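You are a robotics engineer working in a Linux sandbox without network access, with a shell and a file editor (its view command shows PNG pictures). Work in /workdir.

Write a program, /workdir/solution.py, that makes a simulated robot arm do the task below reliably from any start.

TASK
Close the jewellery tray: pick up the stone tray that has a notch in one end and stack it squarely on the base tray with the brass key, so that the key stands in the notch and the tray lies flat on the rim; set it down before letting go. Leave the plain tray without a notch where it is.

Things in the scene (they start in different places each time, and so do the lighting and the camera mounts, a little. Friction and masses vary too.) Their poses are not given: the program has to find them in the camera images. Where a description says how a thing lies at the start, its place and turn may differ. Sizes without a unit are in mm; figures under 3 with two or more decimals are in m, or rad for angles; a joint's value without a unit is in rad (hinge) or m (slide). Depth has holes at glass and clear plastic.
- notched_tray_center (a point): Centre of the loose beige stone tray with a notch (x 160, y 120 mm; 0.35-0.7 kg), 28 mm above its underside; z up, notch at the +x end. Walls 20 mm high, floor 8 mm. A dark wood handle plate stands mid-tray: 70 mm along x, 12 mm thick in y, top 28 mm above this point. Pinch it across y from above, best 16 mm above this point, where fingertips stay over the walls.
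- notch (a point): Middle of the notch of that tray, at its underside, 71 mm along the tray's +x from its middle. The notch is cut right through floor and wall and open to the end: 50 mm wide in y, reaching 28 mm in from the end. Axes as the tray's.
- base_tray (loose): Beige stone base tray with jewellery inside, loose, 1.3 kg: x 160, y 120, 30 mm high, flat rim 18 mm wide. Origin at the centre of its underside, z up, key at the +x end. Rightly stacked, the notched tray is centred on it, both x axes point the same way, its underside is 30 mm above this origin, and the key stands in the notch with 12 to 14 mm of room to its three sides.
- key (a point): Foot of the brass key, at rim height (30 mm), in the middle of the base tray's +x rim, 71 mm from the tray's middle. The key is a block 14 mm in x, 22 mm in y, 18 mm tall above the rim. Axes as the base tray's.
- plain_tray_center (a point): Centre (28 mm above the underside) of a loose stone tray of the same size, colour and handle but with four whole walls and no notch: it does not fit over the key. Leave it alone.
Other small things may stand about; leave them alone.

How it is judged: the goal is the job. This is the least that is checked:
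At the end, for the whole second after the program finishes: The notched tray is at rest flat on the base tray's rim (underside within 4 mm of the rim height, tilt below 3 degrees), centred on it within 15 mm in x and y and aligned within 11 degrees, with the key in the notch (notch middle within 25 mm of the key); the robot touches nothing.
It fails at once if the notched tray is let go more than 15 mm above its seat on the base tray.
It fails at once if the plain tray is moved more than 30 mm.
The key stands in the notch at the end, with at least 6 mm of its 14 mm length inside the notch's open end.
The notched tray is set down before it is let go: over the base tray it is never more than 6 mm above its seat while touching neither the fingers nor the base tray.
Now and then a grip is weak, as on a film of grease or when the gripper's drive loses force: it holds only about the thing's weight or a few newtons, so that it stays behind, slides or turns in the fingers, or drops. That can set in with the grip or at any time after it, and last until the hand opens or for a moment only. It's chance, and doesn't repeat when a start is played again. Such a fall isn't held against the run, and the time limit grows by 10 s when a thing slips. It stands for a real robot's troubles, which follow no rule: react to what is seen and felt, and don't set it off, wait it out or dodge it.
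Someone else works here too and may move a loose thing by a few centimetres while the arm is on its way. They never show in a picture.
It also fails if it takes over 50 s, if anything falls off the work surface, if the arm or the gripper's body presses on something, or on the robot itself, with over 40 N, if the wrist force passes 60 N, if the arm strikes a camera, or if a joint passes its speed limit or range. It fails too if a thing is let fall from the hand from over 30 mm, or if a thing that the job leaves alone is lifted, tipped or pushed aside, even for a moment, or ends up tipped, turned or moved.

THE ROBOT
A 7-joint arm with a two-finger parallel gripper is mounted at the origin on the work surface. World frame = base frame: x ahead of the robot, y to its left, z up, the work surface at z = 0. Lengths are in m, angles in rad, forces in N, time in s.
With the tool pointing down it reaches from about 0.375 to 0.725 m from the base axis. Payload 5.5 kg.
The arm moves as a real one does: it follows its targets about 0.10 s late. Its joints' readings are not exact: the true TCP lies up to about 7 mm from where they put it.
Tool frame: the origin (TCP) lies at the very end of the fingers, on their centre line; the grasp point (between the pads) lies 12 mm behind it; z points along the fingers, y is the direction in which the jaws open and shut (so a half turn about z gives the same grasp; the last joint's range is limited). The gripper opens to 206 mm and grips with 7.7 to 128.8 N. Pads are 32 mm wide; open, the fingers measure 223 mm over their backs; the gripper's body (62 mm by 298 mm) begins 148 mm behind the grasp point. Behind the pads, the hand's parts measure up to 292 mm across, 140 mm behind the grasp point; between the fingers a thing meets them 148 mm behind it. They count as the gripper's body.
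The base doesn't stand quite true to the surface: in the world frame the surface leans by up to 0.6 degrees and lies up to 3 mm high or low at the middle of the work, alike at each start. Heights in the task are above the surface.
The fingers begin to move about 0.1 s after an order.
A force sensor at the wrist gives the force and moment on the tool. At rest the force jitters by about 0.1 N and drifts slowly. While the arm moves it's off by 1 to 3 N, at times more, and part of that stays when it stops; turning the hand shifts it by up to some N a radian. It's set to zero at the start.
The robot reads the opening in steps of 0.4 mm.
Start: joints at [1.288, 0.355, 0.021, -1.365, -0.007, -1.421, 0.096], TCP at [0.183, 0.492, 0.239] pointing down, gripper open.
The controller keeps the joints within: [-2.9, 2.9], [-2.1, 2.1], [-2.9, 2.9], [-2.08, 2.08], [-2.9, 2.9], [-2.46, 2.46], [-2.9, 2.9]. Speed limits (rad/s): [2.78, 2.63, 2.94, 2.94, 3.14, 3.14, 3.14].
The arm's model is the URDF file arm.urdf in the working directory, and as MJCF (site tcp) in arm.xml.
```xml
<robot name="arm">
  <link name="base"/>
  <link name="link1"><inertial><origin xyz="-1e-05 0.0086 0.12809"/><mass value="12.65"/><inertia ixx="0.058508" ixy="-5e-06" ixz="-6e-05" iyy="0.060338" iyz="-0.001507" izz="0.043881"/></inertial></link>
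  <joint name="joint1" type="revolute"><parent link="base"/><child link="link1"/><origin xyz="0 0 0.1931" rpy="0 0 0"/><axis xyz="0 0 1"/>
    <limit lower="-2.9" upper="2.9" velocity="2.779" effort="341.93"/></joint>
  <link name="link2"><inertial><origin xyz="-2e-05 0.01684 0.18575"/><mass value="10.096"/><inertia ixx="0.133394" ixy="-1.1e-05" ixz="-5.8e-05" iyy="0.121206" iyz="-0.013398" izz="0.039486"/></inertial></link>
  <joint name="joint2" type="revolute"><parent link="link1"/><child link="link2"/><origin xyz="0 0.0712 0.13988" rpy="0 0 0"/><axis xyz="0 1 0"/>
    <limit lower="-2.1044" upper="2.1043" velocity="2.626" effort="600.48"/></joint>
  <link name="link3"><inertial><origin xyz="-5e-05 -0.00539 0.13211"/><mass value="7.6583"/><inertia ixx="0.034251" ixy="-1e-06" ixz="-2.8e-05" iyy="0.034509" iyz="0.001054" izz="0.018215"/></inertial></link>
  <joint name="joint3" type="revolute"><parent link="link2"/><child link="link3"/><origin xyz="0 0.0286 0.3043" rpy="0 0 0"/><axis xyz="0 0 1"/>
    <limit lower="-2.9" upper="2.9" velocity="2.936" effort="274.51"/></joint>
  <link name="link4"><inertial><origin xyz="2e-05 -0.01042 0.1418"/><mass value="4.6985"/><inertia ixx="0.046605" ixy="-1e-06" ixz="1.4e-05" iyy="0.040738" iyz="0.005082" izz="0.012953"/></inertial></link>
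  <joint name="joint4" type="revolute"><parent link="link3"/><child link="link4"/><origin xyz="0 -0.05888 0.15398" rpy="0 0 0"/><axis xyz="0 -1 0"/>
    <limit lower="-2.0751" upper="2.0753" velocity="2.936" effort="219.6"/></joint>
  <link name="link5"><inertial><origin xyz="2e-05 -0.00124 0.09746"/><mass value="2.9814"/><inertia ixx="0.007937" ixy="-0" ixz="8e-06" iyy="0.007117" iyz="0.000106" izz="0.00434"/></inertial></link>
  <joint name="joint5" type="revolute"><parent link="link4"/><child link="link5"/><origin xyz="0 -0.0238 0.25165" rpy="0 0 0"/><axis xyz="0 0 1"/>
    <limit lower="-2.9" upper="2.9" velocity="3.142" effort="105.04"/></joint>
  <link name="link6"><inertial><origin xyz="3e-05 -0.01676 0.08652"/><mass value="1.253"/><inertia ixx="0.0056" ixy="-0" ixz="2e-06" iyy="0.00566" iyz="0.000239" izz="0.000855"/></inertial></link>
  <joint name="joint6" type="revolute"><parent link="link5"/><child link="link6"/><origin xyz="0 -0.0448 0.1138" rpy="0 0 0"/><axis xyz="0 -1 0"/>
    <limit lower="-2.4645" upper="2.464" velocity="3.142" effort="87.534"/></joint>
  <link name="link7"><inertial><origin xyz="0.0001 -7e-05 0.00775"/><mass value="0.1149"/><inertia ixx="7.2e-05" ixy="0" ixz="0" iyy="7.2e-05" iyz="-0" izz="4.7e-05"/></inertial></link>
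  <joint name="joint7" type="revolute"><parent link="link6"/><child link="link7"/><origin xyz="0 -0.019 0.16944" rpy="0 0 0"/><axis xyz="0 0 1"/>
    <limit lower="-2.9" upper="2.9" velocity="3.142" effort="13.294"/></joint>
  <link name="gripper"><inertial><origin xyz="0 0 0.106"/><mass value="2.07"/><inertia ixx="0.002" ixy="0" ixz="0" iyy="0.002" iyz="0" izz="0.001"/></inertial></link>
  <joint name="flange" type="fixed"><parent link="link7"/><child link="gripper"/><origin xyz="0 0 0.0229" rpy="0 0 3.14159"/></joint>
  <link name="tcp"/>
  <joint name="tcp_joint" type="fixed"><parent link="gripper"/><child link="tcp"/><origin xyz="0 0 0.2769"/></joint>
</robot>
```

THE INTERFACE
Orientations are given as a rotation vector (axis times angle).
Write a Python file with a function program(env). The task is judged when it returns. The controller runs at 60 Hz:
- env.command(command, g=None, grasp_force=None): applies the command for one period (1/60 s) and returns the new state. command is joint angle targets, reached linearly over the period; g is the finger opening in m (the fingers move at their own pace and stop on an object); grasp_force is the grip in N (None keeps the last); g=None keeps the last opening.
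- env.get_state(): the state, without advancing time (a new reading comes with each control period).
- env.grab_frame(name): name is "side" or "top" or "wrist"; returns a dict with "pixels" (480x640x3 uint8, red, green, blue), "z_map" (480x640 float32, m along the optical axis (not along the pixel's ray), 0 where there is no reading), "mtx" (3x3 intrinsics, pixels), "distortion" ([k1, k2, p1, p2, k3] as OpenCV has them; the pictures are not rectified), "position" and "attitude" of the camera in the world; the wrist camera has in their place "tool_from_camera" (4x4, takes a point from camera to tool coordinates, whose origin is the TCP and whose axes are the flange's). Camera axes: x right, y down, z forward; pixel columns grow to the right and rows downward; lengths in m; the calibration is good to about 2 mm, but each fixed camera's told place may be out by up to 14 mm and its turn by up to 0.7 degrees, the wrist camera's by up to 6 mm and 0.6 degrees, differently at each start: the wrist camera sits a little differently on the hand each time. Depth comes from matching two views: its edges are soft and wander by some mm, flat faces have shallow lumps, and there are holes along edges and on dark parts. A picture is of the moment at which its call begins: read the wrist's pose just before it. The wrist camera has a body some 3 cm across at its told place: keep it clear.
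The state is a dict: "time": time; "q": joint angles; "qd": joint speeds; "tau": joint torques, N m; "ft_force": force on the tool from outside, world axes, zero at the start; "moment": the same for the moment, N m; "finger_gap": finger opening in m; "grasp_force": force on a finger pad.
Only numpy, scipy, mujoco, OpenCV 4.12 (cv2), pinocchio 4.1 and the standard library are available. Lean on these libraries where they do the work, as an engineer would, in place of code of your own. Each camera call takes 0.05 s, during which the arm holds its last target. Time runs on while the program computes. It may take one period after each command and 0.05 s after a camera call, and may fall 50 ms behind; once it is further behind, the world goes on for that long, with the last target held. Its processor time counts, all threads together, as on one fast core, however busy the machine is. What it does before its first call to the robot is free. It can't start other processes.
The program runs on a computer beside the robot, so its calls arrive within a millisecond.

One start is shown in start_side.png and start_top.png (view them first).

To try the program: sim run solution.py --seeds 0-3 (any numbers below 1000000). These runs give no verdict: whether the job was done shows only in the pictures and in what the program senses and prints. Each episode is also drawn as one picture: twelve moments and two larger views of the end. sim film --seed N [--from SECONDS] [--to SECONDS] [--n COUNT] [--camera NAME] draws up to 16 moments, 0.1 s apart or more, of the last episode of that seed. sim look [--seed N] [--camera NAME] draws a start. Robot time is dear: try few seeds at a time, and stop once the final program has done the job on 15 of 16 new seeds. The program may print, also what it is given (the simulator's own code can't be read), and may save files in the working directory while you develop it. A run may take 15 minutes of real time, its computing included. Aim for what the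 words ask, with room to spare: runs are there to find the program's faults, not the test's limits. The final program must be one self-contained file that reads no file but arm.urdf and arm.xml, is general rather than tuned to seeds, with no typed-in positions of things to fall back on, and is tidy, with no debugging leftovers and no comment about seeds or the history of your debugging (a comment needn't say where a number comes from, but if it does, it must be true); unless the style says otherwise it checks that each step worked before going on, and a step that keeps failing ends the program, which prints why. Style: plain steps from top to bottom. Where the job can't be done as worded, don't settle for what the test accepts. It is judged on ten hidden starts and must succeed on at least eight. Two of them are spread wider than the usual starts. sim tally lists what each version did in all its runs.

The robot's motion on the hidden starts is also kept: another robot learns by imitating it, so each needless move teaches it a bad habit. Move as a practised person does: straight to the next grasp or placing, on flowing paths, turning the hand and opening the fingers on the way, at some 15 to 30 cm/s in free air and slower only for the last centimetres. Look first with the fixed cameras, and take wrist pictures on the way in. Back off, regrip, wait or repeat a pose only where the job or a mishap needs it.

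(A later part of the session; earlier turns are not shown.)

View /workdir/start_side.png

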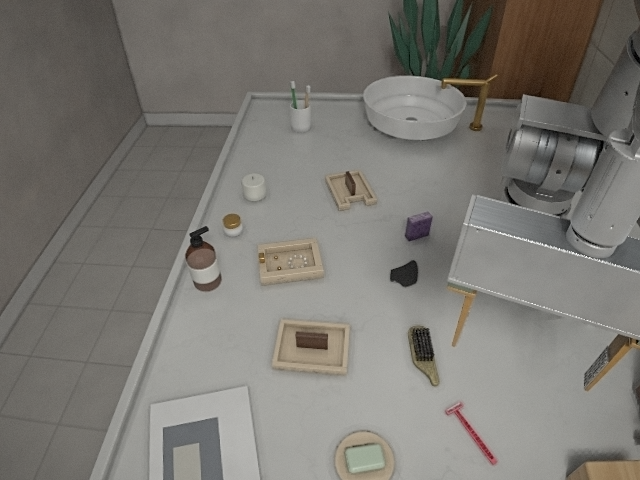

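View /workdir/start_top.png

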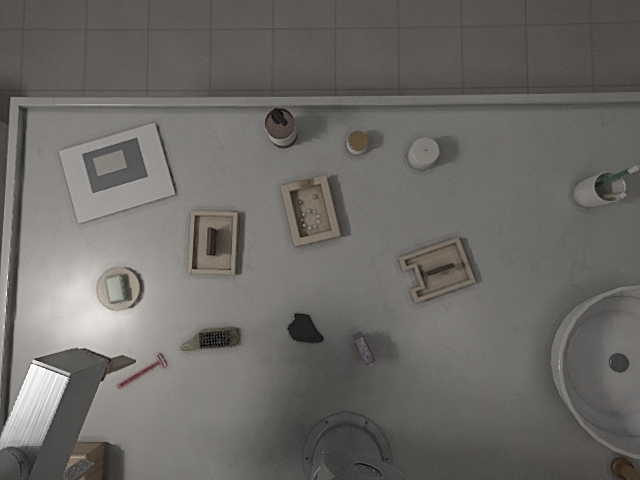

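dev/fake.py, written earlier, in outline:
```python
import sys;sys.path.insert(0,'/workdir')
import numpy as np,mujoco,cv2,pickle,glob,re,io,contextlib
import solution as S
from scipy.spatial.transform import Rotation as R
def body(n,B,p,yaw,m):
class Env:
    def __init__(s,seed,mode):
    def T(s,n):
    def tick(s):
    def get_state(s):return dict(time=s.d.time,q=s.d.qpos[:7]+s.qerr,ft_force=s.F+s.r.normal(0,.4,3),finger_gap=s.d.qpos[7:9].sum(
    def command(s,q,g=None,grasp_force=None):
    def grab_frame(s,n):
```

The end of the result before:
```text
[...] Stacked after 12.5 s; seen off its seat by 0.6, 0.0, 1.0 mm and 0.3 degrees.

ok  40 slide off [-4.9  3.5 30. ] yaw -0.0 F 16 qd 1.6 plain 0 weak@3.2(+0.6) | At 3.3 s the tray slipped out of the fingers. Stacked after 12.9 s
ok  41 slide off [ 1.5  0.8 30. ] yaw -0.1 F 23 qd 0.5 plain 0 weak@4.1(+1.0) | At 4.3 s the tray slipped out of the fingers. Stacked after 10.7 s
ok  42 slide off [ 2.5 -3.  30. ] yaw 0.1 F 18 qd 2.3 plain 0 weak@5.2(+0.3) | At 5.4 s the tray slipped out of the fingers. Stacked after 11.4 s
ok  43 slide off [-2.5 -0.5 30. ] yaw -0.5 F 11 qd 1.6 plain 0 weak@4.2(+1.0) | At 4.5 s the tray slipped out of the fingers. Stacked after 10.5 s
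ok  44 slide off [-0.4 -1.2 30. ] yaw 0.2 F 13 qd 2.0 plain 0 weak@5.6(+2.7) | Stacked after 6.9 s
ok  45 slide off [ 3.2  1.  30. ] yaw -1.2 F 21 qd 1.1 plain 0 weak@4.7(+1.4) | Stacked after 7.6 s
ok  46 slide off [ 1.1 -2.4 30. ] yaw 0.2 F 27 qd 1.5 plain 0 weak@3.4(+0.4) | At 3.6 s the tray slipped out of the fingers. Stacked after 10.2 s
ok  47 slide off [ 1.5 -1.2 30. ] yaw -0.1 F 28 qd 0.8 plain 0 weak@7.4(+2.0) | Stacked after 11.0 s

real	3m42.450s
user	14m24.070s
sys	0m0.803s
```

```bash
cd /workdir; cat > dev/trace.py <<'E'
import sys;sys.path.insert(0,'dev')
from fake import *
def wrapm(n):
    o=getattr(S.Scene,n)
    def w(s,*a):
        e=s.arm.env;Tn,Tb=e.T('n'),e.T('b');r=o(s,*a);c=lambda T:' '.join('%4.0f'%v for v in S.coordinates(T)*[1e3,1e3,1e3,57.3,57.3,57.3]);I=np.linalg.inv
        if e.done:print('%5.2f %-16s %-5s hz %3.0f | true in base %s | tray err %s | base err %s w%d'%(s.arm.time(),n,r,s.arm.hand()[2,3]*1e3,c(I(e.T('b'))@e.T('n')),c(I(Tn)@s.tray) if n!='look_from_side' else ' '*29,c(I(Tb)@s.base)[:19],s.base_from_wrist))
        return r
    setattr(S.Scene,n,w)
for n in('look_at_tray','look_in_hand','look_from_side','find_fallen_tray'):wrapm(n)
def go(a):
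    e=Env(int(a[1:]),dict(d='drop',s='slide',b='b',n='n',o='none')[a[0]]);e.done=a[0]=='o';o=io.StringIO()
    with contextlib.redirect_stdout(o):S.program(e)
    return '== '+a+'\n'+'\n'.join(o.getvalue().split('\n')[:24])
from multiprocessing import Pool
with Pool(4) as p:print('\n'.join(p.map(go,sys.argv[1:])))
E
export OMP_NUM_THREADS=1 OPENBLAS_NUM_THREADS=1; python3 dev/trace.py d17 d18 d27 d34 d45 d39 d38 s14 s30 s0
```

```text
== d17
 4.97 look_in_hand     True  hz 123 | true in base   78 -158   88    4   -0    1 | tray err  -10   -2    0    1    0    0 | base err    2 -156    0   39 w1
 5.05 look_from_side   False hz 122 | true in base   70 -168   85   11   -0    1 | tray err                               | base err    2 -156    0   39 w1
 5.50 look_from_side   False hz 104 | true in base   13 -158   60   37   -2    2 | tray err                               | base err    2 -156    0   39 w1
 5.57 look_in_hand     True  hz  99 | true in base   10 -157   54   38   -2    3 | tray err   -7    5   -2   -0    0    0 | base err    2 -156    0   39 w1
 6.33 look_in_hand     True  hz  75 | true in base   15 -149   16   40    9   -4 | tray err   -5    5    1   -1    0    0 | base err    2 -156    0   39 w1
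The tray does not sit on the rim.
At 6.4 s the tray slipped out of the fingers.
 6.67 look_at_tray     False hz  75 | true in base   15 -149   16   40    8   -4 | tray err   -6    5   -0   -1   -0   -1 | base err    2 -156    0   39 w1
 7.72 find_fallen_tray True  hz 170 | true in base   15 -149   16   40    9   -0 | tray err   -6    5    1   -1    0    0 | base err    2 -156    0   39 w1
 7.80 look_at_tray     True  hz 171 | true in base   15 -149   16   40    9   -1 | tray err   -6    5    0   -1    0    0 | base err    2 -156    0   39 w1
 8.27 look_at_tray     True  hz 149 | true in base   15 -149   16   40    9   -0 | tray err   -6    4    0   -0    0    0 | base err    2 -156    0   39 w1
 8.50 look_at_tray     True  hz 111 | true in base   15 -149   16   40    9   -0 | tray err   -5    4   -0   -0    0    0 | base err    2 -156    0   39 w1
 9.20 look_from_side   False hz  51 | true in base   15 -149   16   40    9   -0 | tray err                               | base err    2 -156    0   39 w1
 9.88 look_in_hand     True  hz  72 | true in base   16 -149   48   41    9    0 | tray err   -5    5    3   -1    0    0 | base err    2 -156    0   39 w1
10.05 look_from_side   False hz  95 | true in base   15 -151   70   41    8    0 | tray err                               | base err    2 -156    0   39 w1
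10.52 look_from_side   False hz 101 | true in base    9 -155   65   40    0    0 | tray err                               | base err    2 -156    0   39 w1
10.58 look_in_hand     True  hz  95 | true in base    9 -155   59   40    0   -0 | tray err   -6    4   -1   -1    0    0 | base err    2 -156    0   39 w1
11.70 look_in_hand     True  hz  62 | true in base   10 -156   30   40    0   -0 | tray err   -6    5    0   -1    0    0 | base err    2 -156    0   39 w1
12.73 look_at_tray     True  hz 130 | true in base   10 -154   15   39    7   -9 | tray err   -6    4    2   -0   -0    0 | base err    2 -156    0   39 w1
12.78 look_from_side   True  hz 130 | true in base   10 -154   15   39    7   -9 | tray err                               | base err    2 -156    0   39 w1
At 12.8 s the tray has not stayed on its seat.
12.83 look_at_tray     False hz 131 | true in base   10 -154   15   39    7   -9 | tray err   -6    4    2   -0   -0    0 | base err    2 -156    0   39 w1
13.68 find_fallen_tray True  hz 168 | true in base   10 -154   15   39    7   -9 | tray err   -6    4    1   -0    0    0 | base err    2 -156    0   39 w1
13.77 look_at_tray     True  hz 169 | true in base   10 -154   15   39    7   -9 | tray err   -6    6    1   -1   -0    0 | base err    2 -156    0   39 w1
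== d18
 5.93 look_in_hand     True  hz 317 | true in base  123 -320  277  138    6    7 | tray err    6   -0   -2   -1   -0   -0 | base err   -3   -4   -2    1 w0
 6.40 look_in_hand     True  hz 321 | true in base   89 -237  274  104   14    9 | tray err    4    3   -2   -1    0    0 | base err   -3   -4   -2    1 w0
 6.87 look_in_hand     True  hz 332 | true in base   64 -159  255   74   26    1 | tray err    3    3   -3   -0   -0   -1 | base err   -3   -4   -2    1 w0
At 7.0 s the tray slipped out of the fingers.
 7.20 look_at_tray     True  hz 336 | true in base   77 -125   42   70   15   42 | tray err  -74  -94   33  -11  -44    0 | base err   -3   -4   -2    1 w0
 7.28 look_at_tray     True  hz 336 | true in base   65 -121   25   70    9   24 | tray err  -78 -100   36   -4  -43    0 | base err   -3   -4   -2    1 w0
 7.75 look_at_tray     False hz 293 | true in base   63 -120   19   68   11    2 | tray err  -76 -114   -1   -1   -0   14 | base err   -3   -4   -2    1 w0
 8.22 look_at_tray     True  hz 176 | true in base   63 -120   19   68   11   -1 | tray err  -25 -145   -3    5   -5   10 | base err   -3   -4   -2    1 w0
 8.68 look_at_tray     True  hz 108 | true in base   63 -119   18   68   11   -0 | tray err   -9 -175   -5   13   -4   10 | base err   -3   -4   -2    1 w0
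 9.15 look_at_tray     True  hz 105 | true in base   63 -119   18   68   11   -0 | tray err   -3 -188   -6   -1   -4   10 | base err   -3   -4   -2    1 w0
 9.62 look_at_tray     True  hz 103 | true in base   63 -119   18   68   11   -0 | tray err   12 -198   -8    8   -4   10 | base err   -3   -4   -2    1 w0
10.08 look_at_tray     True  hz 101 | true in base   63 -119   18   68   11   -0 | tray err   25 -207   -9   -2   -4   10 | base err   -3   -4   -2    1 w0
10.55 look_at_tray     True  hz 100 | true in base   63 -119   18   68   11   -0 | tray err   27 -210   -9   -2   -4   10 | base err   -3   -4   -2    1 w0
11.02 look_at_tray     False hz  98 | true in base   63 -119   18   68   11   -0 | tray err   27 -210   -9   -2   -4   10 | base err   -3   -4   -2    1 w0
At 11.1 s the notched tray is not where it was.
11.08 look_at_tray     False hz  93 | true in base   63 -119   18   68   11   -0 | tray err   27 -210   -9   -2   -4   10 | base err   -3   -4   -2    1 w0
12.03 find_fallen_tray False hz 167 | true in base   63 -119   18   68   11   -0 | tray err   27 -210   -9   -2   -4   10 | base err   -3   -4   -2    1 w0
12.88 find_fallen_tray False hz 227 | true in base   63 -119   18   68   11   -0 | tray err   27 -210   -9   -2   -4   10 | base err   -3   -4   -2    1 w0
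Stopped: the notched tray cannot be found.

== d27
 5.77 look_in_hand     True  hz  63 | true in base  269  306   -0   18    0    0 | tray err    5    3    6   -1    1   -1 | base err    2    5    6    0 w0
At 5.9 s the tray slipped out of the fingers.
 6.12 look_at_tray     True  hz  73 | true in base  269  306   -0   18    0   -0 | tray err    4    3    6    0   -0    0 | base err    2    5    6    0 w0
 6.93 look_from_side   True  hz  42 | true in base  269  306   -0   18    0   -0 | tray err                               | base err    2    3    7    0 w0
 7.62 look_in_hand     True  hz  63 | true in base  269  306   33   19   -0   -0 | tray err    5    2    9   -0    1   -1 | base err    2    3    7    0 w0
 8.08 look_in_hand     True  hz 117 | true in base  233  267   82   16   -0   -0 | tray err    1   -0    7   -1    1   -0 | base err  107   44    3   17 w1
 8.55 look_in_hand     True  hz 126 | true in base  233  233   89   21   -0   -0 | tray err    8    2    6    0    1   -0 | base err  107   44    3   17 w1
 9.02 look_in_hand     True  hz 125 | true in base  259  216   88   27   -0   -0 | tray err    1    0    6   -1    1   -0 | base err  130   78    4   33 w1
 9.48 look_in_hand     True  hz 126 | true in base  220  176   88   36   -0   -0 | tray err    4    2    6    0    1   -1 | base err  131   78    4   38 w1
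 9.95 look_from_side   False hz 120 | true in base  165  116   81   41   -0   -0 | tray err                               | base err  131   78    4   38 w1
10.28 look_from_side   True  hz 106 | true in base  133   79   65   39   -0   -0 | tray err                               | base err   28   32    5   61 w0
10.35 look_in_hand     True  hz 101 | true in base  131   75   61   39   -0   -0 | tray err    3    2    4   -1    1   -0 | base err   22   25    5   85 w1
11.90 look_in_hand     True  hz 101 | true in base   22   20   64   86   -0   -0 | tray err    5    1    6   -1    0   -1 | base err   22   25    5   85 w1
11.95 look_from_side   True  hz 101 | true in base   22   20   64   86   -0   -0 | tray err                               | base err  -20   23    5   90 w0
12.77 look_in_hand     True  hz 101 | true in base  -18   18   64   90   -0   -0 | tray err    5   -0    6   -0    0   -1 | base err  -20   23    5   90 w0
12.82 look_from_side   True  hz 102 | true in base  -19   18   64   90   -0   -0 | tray err                               | base err  -20   23    5   90 w0
14.30 look_in_hand     True  hz  68 | true in base  -20   18   30   90   -0   -0 | tray err    5    0    6   -0    0   -1 | base err  -20   23    5   90 w0
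15.33 look_at_tray     True  hz 135 | true in base  -20   18   30   90    0    0 | tray err    6    1    6   -1    0   -1 | base err  -20   23    5   90 w0
15.38 look_from_side   False hz 135 | true in base  -20   18   30   90    0    0 | tray err                               | base err  -20   23    5   90 w0
Stacked after 15.4 s; seen off its seat by 0.8, 0.5, 0.8 mm and -0.4 degrees.

== d34
 6.18 look_in_hand     True  hz 120 | true in base  127   77   90  -15   -0    0 | tray err    1   -2   -1    1    0   -0 | base err    4    0   -3    0 w1
At 6.5 s the tray slipped out of the fingers.
 6.73 look_at_tray     True  hz 118 | true in base   90   49   32  -19  -19   13 | tray err  -58  102    0   11   23   -6 | base err    4    0   -3    0 w1
 6.82 look_at_tray     True  hz 119 | true in base   90   49   32  -19  -19   13 | tray err  -59  140   17   15   23   -6 | base err    4    0   -3    0 w1
 7.28 look_at_tray     True  hz 118 | true in base   90   49   32  -19  -19   13 | tray err  -57  139   16    9   23   -6 | base err    4    0   -3    0 w1
 7.75 look_at_tray     True  hz 110 | true in base   90   49   32  -19  -19   13 | tray err   19  129   21    3   23   -6 | base err    4    0   -3    0 w1
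 8.22 look_at_tray     True  hz 109 | true in base   90   49   32  -19  -19   13 | tray err   21  127   20   -1   23   -6 | base err    4    0   -3    0 w1
 8.68 look_at_tray     True  hz  98 | true in base   90   49   32  -19  -19   13 | tray err   57  168   41    9   23   -6 | base err    4    0   -3    0 w1
 9.15 look_at_tray     True  hz  98 | true in base   90   49   32  -19  -19   13 | tray err   65  178   47    3   23   -6 | base err    4    0   -3    0 w1
 9.62 look_at_tray     True  hz  99 | true in base   90   49   32  -19  -19   13 | tray err   73  189   52   15   23   -6 | base err    4    0   -3    0 w1
10.08 look_at_tray     True  hz  99 | true in base   90   49   32  -19  -19   13 | tray err   78  191   53    4   23   -6 | base err    4    0   -3    0 w1
10.55 look_at_tray     True  hz  99 | true in base   90   49   32  -19  -19   13 | tray err   91  206   61    4   23   -6 | base err    4    0   -3    0 w1
11.02 look_at_tray     True  hz 100 | true in base   90   49   32  -19  -19   13 | tray err   97  213   65    6   23   -6 | base err    4    0   -3    0 w1
11.43 look_at_tray     True  hz  98 | true in base   90   49   32  -19  -19   13 | tray err  124  247   82    5   23   -6 | base err    4    0   -3    0 w1
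11.90 look_at_tray     True  hz  99 | true in base   90   49   32  -19  -19   13 | tray err  136  266   91   20   23   -6 | base err    4    0   -3    0 w1
12.37 look_at_tray     True  hz 100 | true in base   90   49   32  -19  -19   13 | tray err  143  270   94   10   23   -6 | base err    4    0   -3    0 w1
12.83 look_at_tray     True  hz 100 | true in base   90   49   32  -19  -19   13 | tray err  152  287  102   11   23   -6 | base err    4    0   -3    0 w1
13.30 look_at_tray     True  hz 101 | true in base   90   49   32  -19  -19   13 | tray err  158  297  107   11   23   -6 | base err    4    0   -3    0 w1
13.77 look_at_tray     True  hz 102 | true in base   90   49   32  -19  -19   13 | tray err  165  309  113   11   23   -6 | base err    4    0   -3    0 w1
14.23 look_at_tray     True  hz 102 | true in base   90   49   32  -19  -19   13 | tray err  173  317  117   17   23   -6 | base err    4    0   -3    0 w1
14.70 look_at_tray     True  hz 103 | true in base   90   49   32  -19  -19   13 | tray err  173  329  122   15   23   -6 | base err    4    0   -3    0 w1
15.17 look_at_tray     True  hz 104 | true in base   90   49   32  -19  -19   13 | tray err  185  343  130   14   23   -6 | base err    4    0   -3    0 w1
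15.63 look_at_tray     True  hz 104 | true in base   90   49   32  -19  -19   13 | tray err  194  356  136   13   23   -6 | base err    4    0   -3    0 w1
16.10 look_at_tray     True  hz 105 | true in base   90   49   32  -19  -19   13 | tray err  193  361  138    9   23   -6 | base err    4    0   -3    0 w1
== d45
 4.85 look_from_side   False hz 118 | true in base   53   18   79   -8    0    1 | tray err                               | base err   -3    1    3   -0 w0
At 5.1 s the tray slipped out of the fingers.
 5.38 look_at_tray     True  hz 107 | true in base   18    6   41   -2   -0   -8 | tray err   51   93  -50  -19    0    8 | base err   -3    1    3   -0 w0
 5.47 look_at_tray     True  hz 108 | true in base   18    6   41   -2   -0   -8 | tray err   62  132  -51  -18    0    8 | base err   -3    1    3   -0 w0
 5.93 look_at_tray     True  hz 106 | true in base   18    6   41   -2   -0   -8 | tray err   65  136  -52  -18    0    8 | base err   -3    1    3   -0 w0
 6.40 look_at_tray     True  hz 105 | true in base   18    6   41   -2   -0   -8 | tray err  -19  137  -39   -6    0    8 | base err   -3    1    3   -0 w0
 6.87 look_at_tray     False hz 103 | true in base   18    6   41   -2   -0   -8 | tray err  -19  137  -39   -6    0    8 | base err   -3    1    3   -0 w0
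 7.33 look_at_tray     False hz 101 | true in base   18    6   41   -2   -0   -8 | tray err  -19  137  -39   -6    0    8 | base err   -3    1    3   -0 w0
 7.42 look_at_tray     False hz  98 | true in base   18    6   41   -2   -0   -8 | tray err  -19  137  -39   -6    0    8 | base err   -3    1    3   -0 w0
At 7.5 s the notched tray is not where it was.
 7.48 look_at_tray     False hz  94 | true in base   18    6   41   -2   -0   -8 | tray err  -19  137  -39   -6    0    8 | base err   -3    1    3   -0 w0
 8.45 find_fallen_tray False hz 172 | true in base   18    6   41   -2   -0   -8 | tray err  -19  137  -39   -6    0    8 | base err   -3    1    3   -0 w0
 9.30 find_fallen_tray False hz 232 | true in base   18    6   41   -2   -0   -8 | tray err  -19  137  -39   -6    0    8 | base err   -3    1    3   -0 w0
Stopped: the notched tray cannot be found.

== d39
 5.33 look_from_side   False hz 114 | true in base  -30  -47   70   22   -0    2 | tray err                               | base err    2   -5   -0   -0 w1
At 5.5 s the tray slipped out of the fingers.
 5.72 look_at_tray     False hz 110 | true in base  -21  -34   30   16    0   -0 | tray err   -5   -8   49    2   -0    1 | base err    2   -5   -0   -0 w1
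 6.63 find_fallen_tray True  hz 169 | true in base  -21  -34   30   16    0   -0 | tray err   -2   -4    0   -0   -1    0 | base err    2   -5   -0   -0 w1
 6.72 look_at_tray     True  hz 169 | true in base  -21  -34   30   16    0   -0 | tray err   -1   -4    0   -0   -1    0 | base err    2   -5   -0   -0 w1
 7.18 look_at_tray     True  hz 148 | true in base  -21  -34   30   16    0   -0 | tray err   -2   -5    0    0   -1    0 | base err    2   -5   -0   -0 w1
 7.33 look_at_tray     True  hz 127 | true in base  -21  -34   30   16    0   -0 | tray err   -2   -3    0   -1   -1    0 | base err    2   -5   -0   -0 w1
 8.02 look_from_side   True  hz  66 | true in base  -21  -34   30   16    0   -0 | tray err                               | base err    8   93    3   -1 w0
 8.70 look_in_hand     True  hz  88 | true in base  -21  -32   64   15   -0   -0 | tray err   -2   -4    3    0   -1    0 | base err    8   93    3   -1 w0
 9.17 look_from_side   True  hz 131 | true in base   -4   43   99    6    0    0 | tray err                               | base err    7   -4    1    0 w0
 9.63 look_in_hand     True  hz 112 | true in base    8   59   80    0    0   -0 | tray err   -2   -6   -0   -0   -1    0 | base err    7   -4    1    0 w0
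10.10 look_in_hand     True  hz 111 | true in base    6    2   77    1    1    0 | tray err   -2   -5   -0   -0   -1    0 | base err    7   -4    1    0 w0
10.23 look_from_side   True  hz 102 | true in base    7    0   66    1    1    0 | tray err                               | base err    7   -4   -0    0 w0
10.30 look_in_hand     True  hz  97 | true in base    8   -0   61    1    0   -0 | tray err   -2   -4   -1    0   -1    0 | base err    7   -4   -0    0 w0
11.40 look_in_hand     True  hz  62 | true in base    9   -1   30   -0    0   -0 | tray err   -1   -4    1    0   -1    0 | base err    7   -4   -0    0 w0
12.43 look_at_tray     True  hz 129 | true in base    8   -1   30   -0   -0   -0 | tray err   -2   -5    0    0   -1    0 | base err    7   -4   -0    0 w0
12.48 look_from_side   True  hz 130 | true in base    8   -1   30   -0   -0   -0 | tray err                               | base err    7   -5    0   -0 w0
Stacked after 12.5 s; seen off its seat by 0.1, -0.3, 0.3 mm and 0.2 degrees.

== d38
 8.20 look_from_side   True  hz  98 | true in base    5  -10   30    1   -0    0 | tray err                               | base err   50  104   -4   -1 w0
 8.27 look_in_hand     True  hz  93 | true in base    5  -10   30    1    0   -0 | tray err   -2    2   -4   -0    0   -0 | base err   50  104   -4   -1 w0
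At 8.4 s the tray slipped out of the fingers.
 8.62 look_at_tray     False hz  89 | true in base    5  -10   30    1    0   -0 | tray err   -2    2   -4   -0    0    0 | base err   50  104   -4   -1 w0
 9.58 find_fallen_tray True  hz 166 | true in base    5  -10   30    1    0   -0 | tray err   -2    2   -4    0   -0   -0 | base err   50  104   -4   -1 w0
 9.67 look_at_tray     True  hz 166 | true in base    5  -10   30    1    0   -0 | tray err   -2    1   -4    1   -0   -0 | base err   50  104   -4   -1 w0
10.13 look_at_tray     True  hz 142 | true in base    5  -10   30    1    0   -0 | tray err   -3    2   -5   -1   -0    0 | base err   50  104   -4   -1 w0
10.27 look_at_tray     True  hz 122 | true in base    5  -10   30    1    0   -0 | tray err   -3    2   -5   -0   -0   -0 | base err   50  104   -4   -1 w0
10.95 look_from_side   True  hz  62 | true in base    5  -10   30    1    0   -0 | tray err                               | base err   39  107   -4   -0 w0
11.63 look_in_hand     True  hz  83 | true in base    5   -7   64    1   -0    0 | tray err   -3    2   -1    0   -0   -0 | base err   39  107   -4   -0 w0
12.05 look_from_side   True  hz 126 | true in base   27   55   98    0    0   -0 | tray err                               | base err   -6  103   -7    2 w0
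12.52 look_in_hand     True  hz 106 | true in base   12   98   78    1   -0    0 | tray err   -5    2   -5    0   -0   -0 | base err   -6  103   -7    2 w0
12.80 look_from_side   False hz  94 | true in base   -2  101   63    2    0   -0 | tray err                               | base err   -6  103   -5    2 w0
12.87 look_in_hand     True  hz  88 | true in base   -3  101   57    2    0    0 | tray err   -3    2   -6    0   -0   -0 | base err   -6  103   -5    2 w0
13.92 look_in_hand     True  hz  57 | true in base   -3  101   30    2   -0    0 | tray err   -3    2   -5    0    0   -0 | base err   -6  103   -5    2 w0
14.95 look_at_tray     True  hz 124 | true in base   -3   98   18    1  -17   -0 | tray err   -3    3   -4    0   -0   -0 | base err   -6  103   -5    2 w0
15.00 look_from_side   True  hz 125 | true in base   -3   98   18    1  -17   -0 | tray err                               | base err   -9    7   -5   10 w0
At 15.0 s the tray has not stayed on its seat.
15.05 look_at_tray     False hz 125 | true in base   -3   98   18    1  -17   -0 | tray err   -3    3   -4    0   -0   -0 | base err   -9    7   -5   10 w0
15.90 find_fallen_tray True  hz 166 | true in base   -3   98   18    1  -17   -0 | tray err   -2    3   -4    0   -0   -0 | base err   -9    7   -5   10 w0
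15.98 look_at_tray     True  hz 166 | true in base   -3   98   18    1  -17   -0 | tray err   -2    3   -4    0   -0   -0 | base err   -9    7   -5   10 w0
16.45 look_at_tray     True  hz 157 | true in base   -3   98   18    1  -17   -0 | tray err   -2    2   -4    0   -0   -0 | base err   -9    7   -5   10 w0
16.85 look_at_tray     True  hz 106 | true in base   -3   98   18    1  -17   -0 | tray err   -3    2   -4    0   -0   -0 | base err   -9    7   -5   10 w0
17.55 look_from_side   True  hz  48 | true in base   -3   98   18    1  -17   -0 | tray err                               | base err   -8    3   -4    2 w0
== s14
At 7.4 s the tray slipped out of the fingers.
 7.62 look_at_tray     True  hz 111 | true in base  -14  -22   30    5    0   -0 | tray err   14 -114  -28  -13   -0    0 | base err   -1    2    2    0 w1
 7.70 look_at_tray     False hz 111 | true in base  -14  -22   30    5    0   -0 | tray err   14 -114  -28  -13   -0    0 | base err   -1    2    2    0 w1
 8.17 look_at_tray     False hz 128 | true in base  -14  -22   30    5    0   -0 | tray err   14 -114  -28  -13   -0    0 | base err   -1    2    2    0 w1
 8.62 look_at_tray     False hz  99 | true in base  -14  -22   30    5    0   -0 | tray err   14 -114  -28  -13   -0    0 | base err   -1    2    2    0 w1
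At 8.7 s the notched tray is not where it was.
 8.68 look_at_tray     False hz  91 | true in base  -14  -22   30    5    0   -0 | tray err   14 -114  -28  -13   -0    0 | base err   -1    2    2    0 w1
 9.63 find_fallen_tray False hz 172 | true in base  -14  -22   30    5    0   -0 | tray err   14 -114  -28  -13   -0    0 | base err   -1    2    2    0 w1
10.48 find_fallen_tray False hz 231 | true in base  -14  -22   30    5    0   -0 | tray err   14 -114  -28  -13   -0    0 | base err   -1    2    2    0 w1
Stopped: the notched tray cannot be found.

== s30
 5.57 look_in_hand     True  hz  57 | true in base -283 -200   10  138   -0    0 | tray err   -1   -0    2   -0    0    0 | base err   -0   -0   -4    0 w0
At 6.9 s the tray slid in the fingers.
 7.10 look_at_tray     True  hz  54 | true in base -282 -202    0  139    0    0 | tray err   -1    1   -0    0    0    0 | base err   -0   -0   -4    0 w0
 7.75 look_from_side   True  hz  36 | true in base -282 -202    0  139    0    0 | tray err                               | base err   -1    0   -3    0 w0
 8.43 look_in_hand     True  hz  57 | true in base -282 -201   32  139   -0    0 | tray err    0    0    2   -0    0    0 | base err   -1    0   -3    0 w0
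 8.90 look_in_hand     True  hz 111 | true in base -237 -170   82  116   -0    0 | tray err    1   -5    1   -2    0    0 | base err   -1    0   -3    0 w0
 9.37 look_in_hand     True  hz 121 | true in base -155 -109   89   75   -0    0 | tray err    4   -5   -0   -2    0    0 | base err   -1    0   -3    0 w0
 9.83 look_in_hand     True  hz 118 | true in base  -73  -49   86   34    0    0 | tray err    8   -2   -1   -2    0    0 | base err   -1    0   -3    0 w0
 9.98 look_from_side   True  hz 115 | true in base  -48  -31   81   22    0    0 | tray err                               | base err   -4   -1   -1    1 w0
10.28 look_from_side   True  hz 101 | true in base  -13   -5   66    5    0    0 | tray err                               | base err   -4    0   -3    0 w0
10.35 look_in_hand     True  hz  96 | true in base  -10   -2   61    3    0    0 | tray err    5   -0   -2   -1    0   -0 | base err   -4    0   -3    0 w0
11.33 look_in_hand     True  hz  62 | true in base   -8    1   30    1    0    0 | tray err    4   -0   -0   -0    0   -0 | base err   -4    0   -3    0 w0
12.35 look_at_tray     True  hz 126 | true in base   -8    1   30    0    0   -0 | tray err    4   -0   -0   -0    0   -0 | base err   -4    0   -3    0 w0
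12.40 look_from_side   True  hz 127 | true in base   -8    1   30    0    0   -0 | tray err                               | base err   -4    1   -3    1 w0
Stacked after 12.4 s; seen off its seat by -0.1, 0.2, 2.4 mm and -0.4 degrees.

== s0
 4.50 look_in_hand     True  hz 196 | true in base   38 -490  173  -94   -0   -0 | tray err    0    1    2    0    0   -0 | base err   -2   -1   -2    0 w0
 4.97 look_in_hand     True  hz 265 | true in base   37 -484  228  -92   -7    0 | tray err   -1    1    2    1    0   -0 | base err   -2   -1   -2    0 w0
At 9.8 s the tray slid in the fingers.
10.03 look_at_tray     True  hz  43 | true in base   39 -489    0  -94   -0    0 | tray err   -0    0   -0   -0    0   -0 | base err   -2   -1   -2    0 w0
10.48 look_from_side   True  hz  36 | true in base   39 -489    0  -94   -0    0 | tray err                               | base err   -3   -0   -3    0 w0
The tray is held up on its way.
10.75 look_in_hand     True  hz  33 | true in base   39 -488    0  -95   -0   -0 | tray err    0    0   -0   -0   -0    0 | base err   -3   -0   -3    0 w0
15.83 look_in_hand     True  hz  96 | true in base   -5   -1   63   -0   -0   -0 | tray err    3    0   -0    0    0   -0 | base err   -3   -0   -3    0 w0
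15.88 look_from_side   True  hz  96 | true in base   -5   -1   63   -0   -0   -0 | tray err                               | base err   -0   -0   -1    1 w0
17.33 look_in_hand     True  hz  64 | true in base   -3   -1   30    0   -0   -0 | tray err    3    1   -0    0    0   -0 | base err   -0   -0   -1    1 w0
18.35 look_at_tray     True  hz 128 | true in base   -3   -1   30    0   -0   -0 | tray err    3    0   -0   -0    0   -0 | base err   -0   -0   -1    1 w0
18.40 look_from_side   False hz 129 | true in base   -3   -1   30    0   -0   -0 | tray err                               | base err   -0   -0   -1    1 w0
Stacked after 18.4 s; seen off its seat by 0.2, -0.0, 0.7 mm and -0.5 degrees.
```

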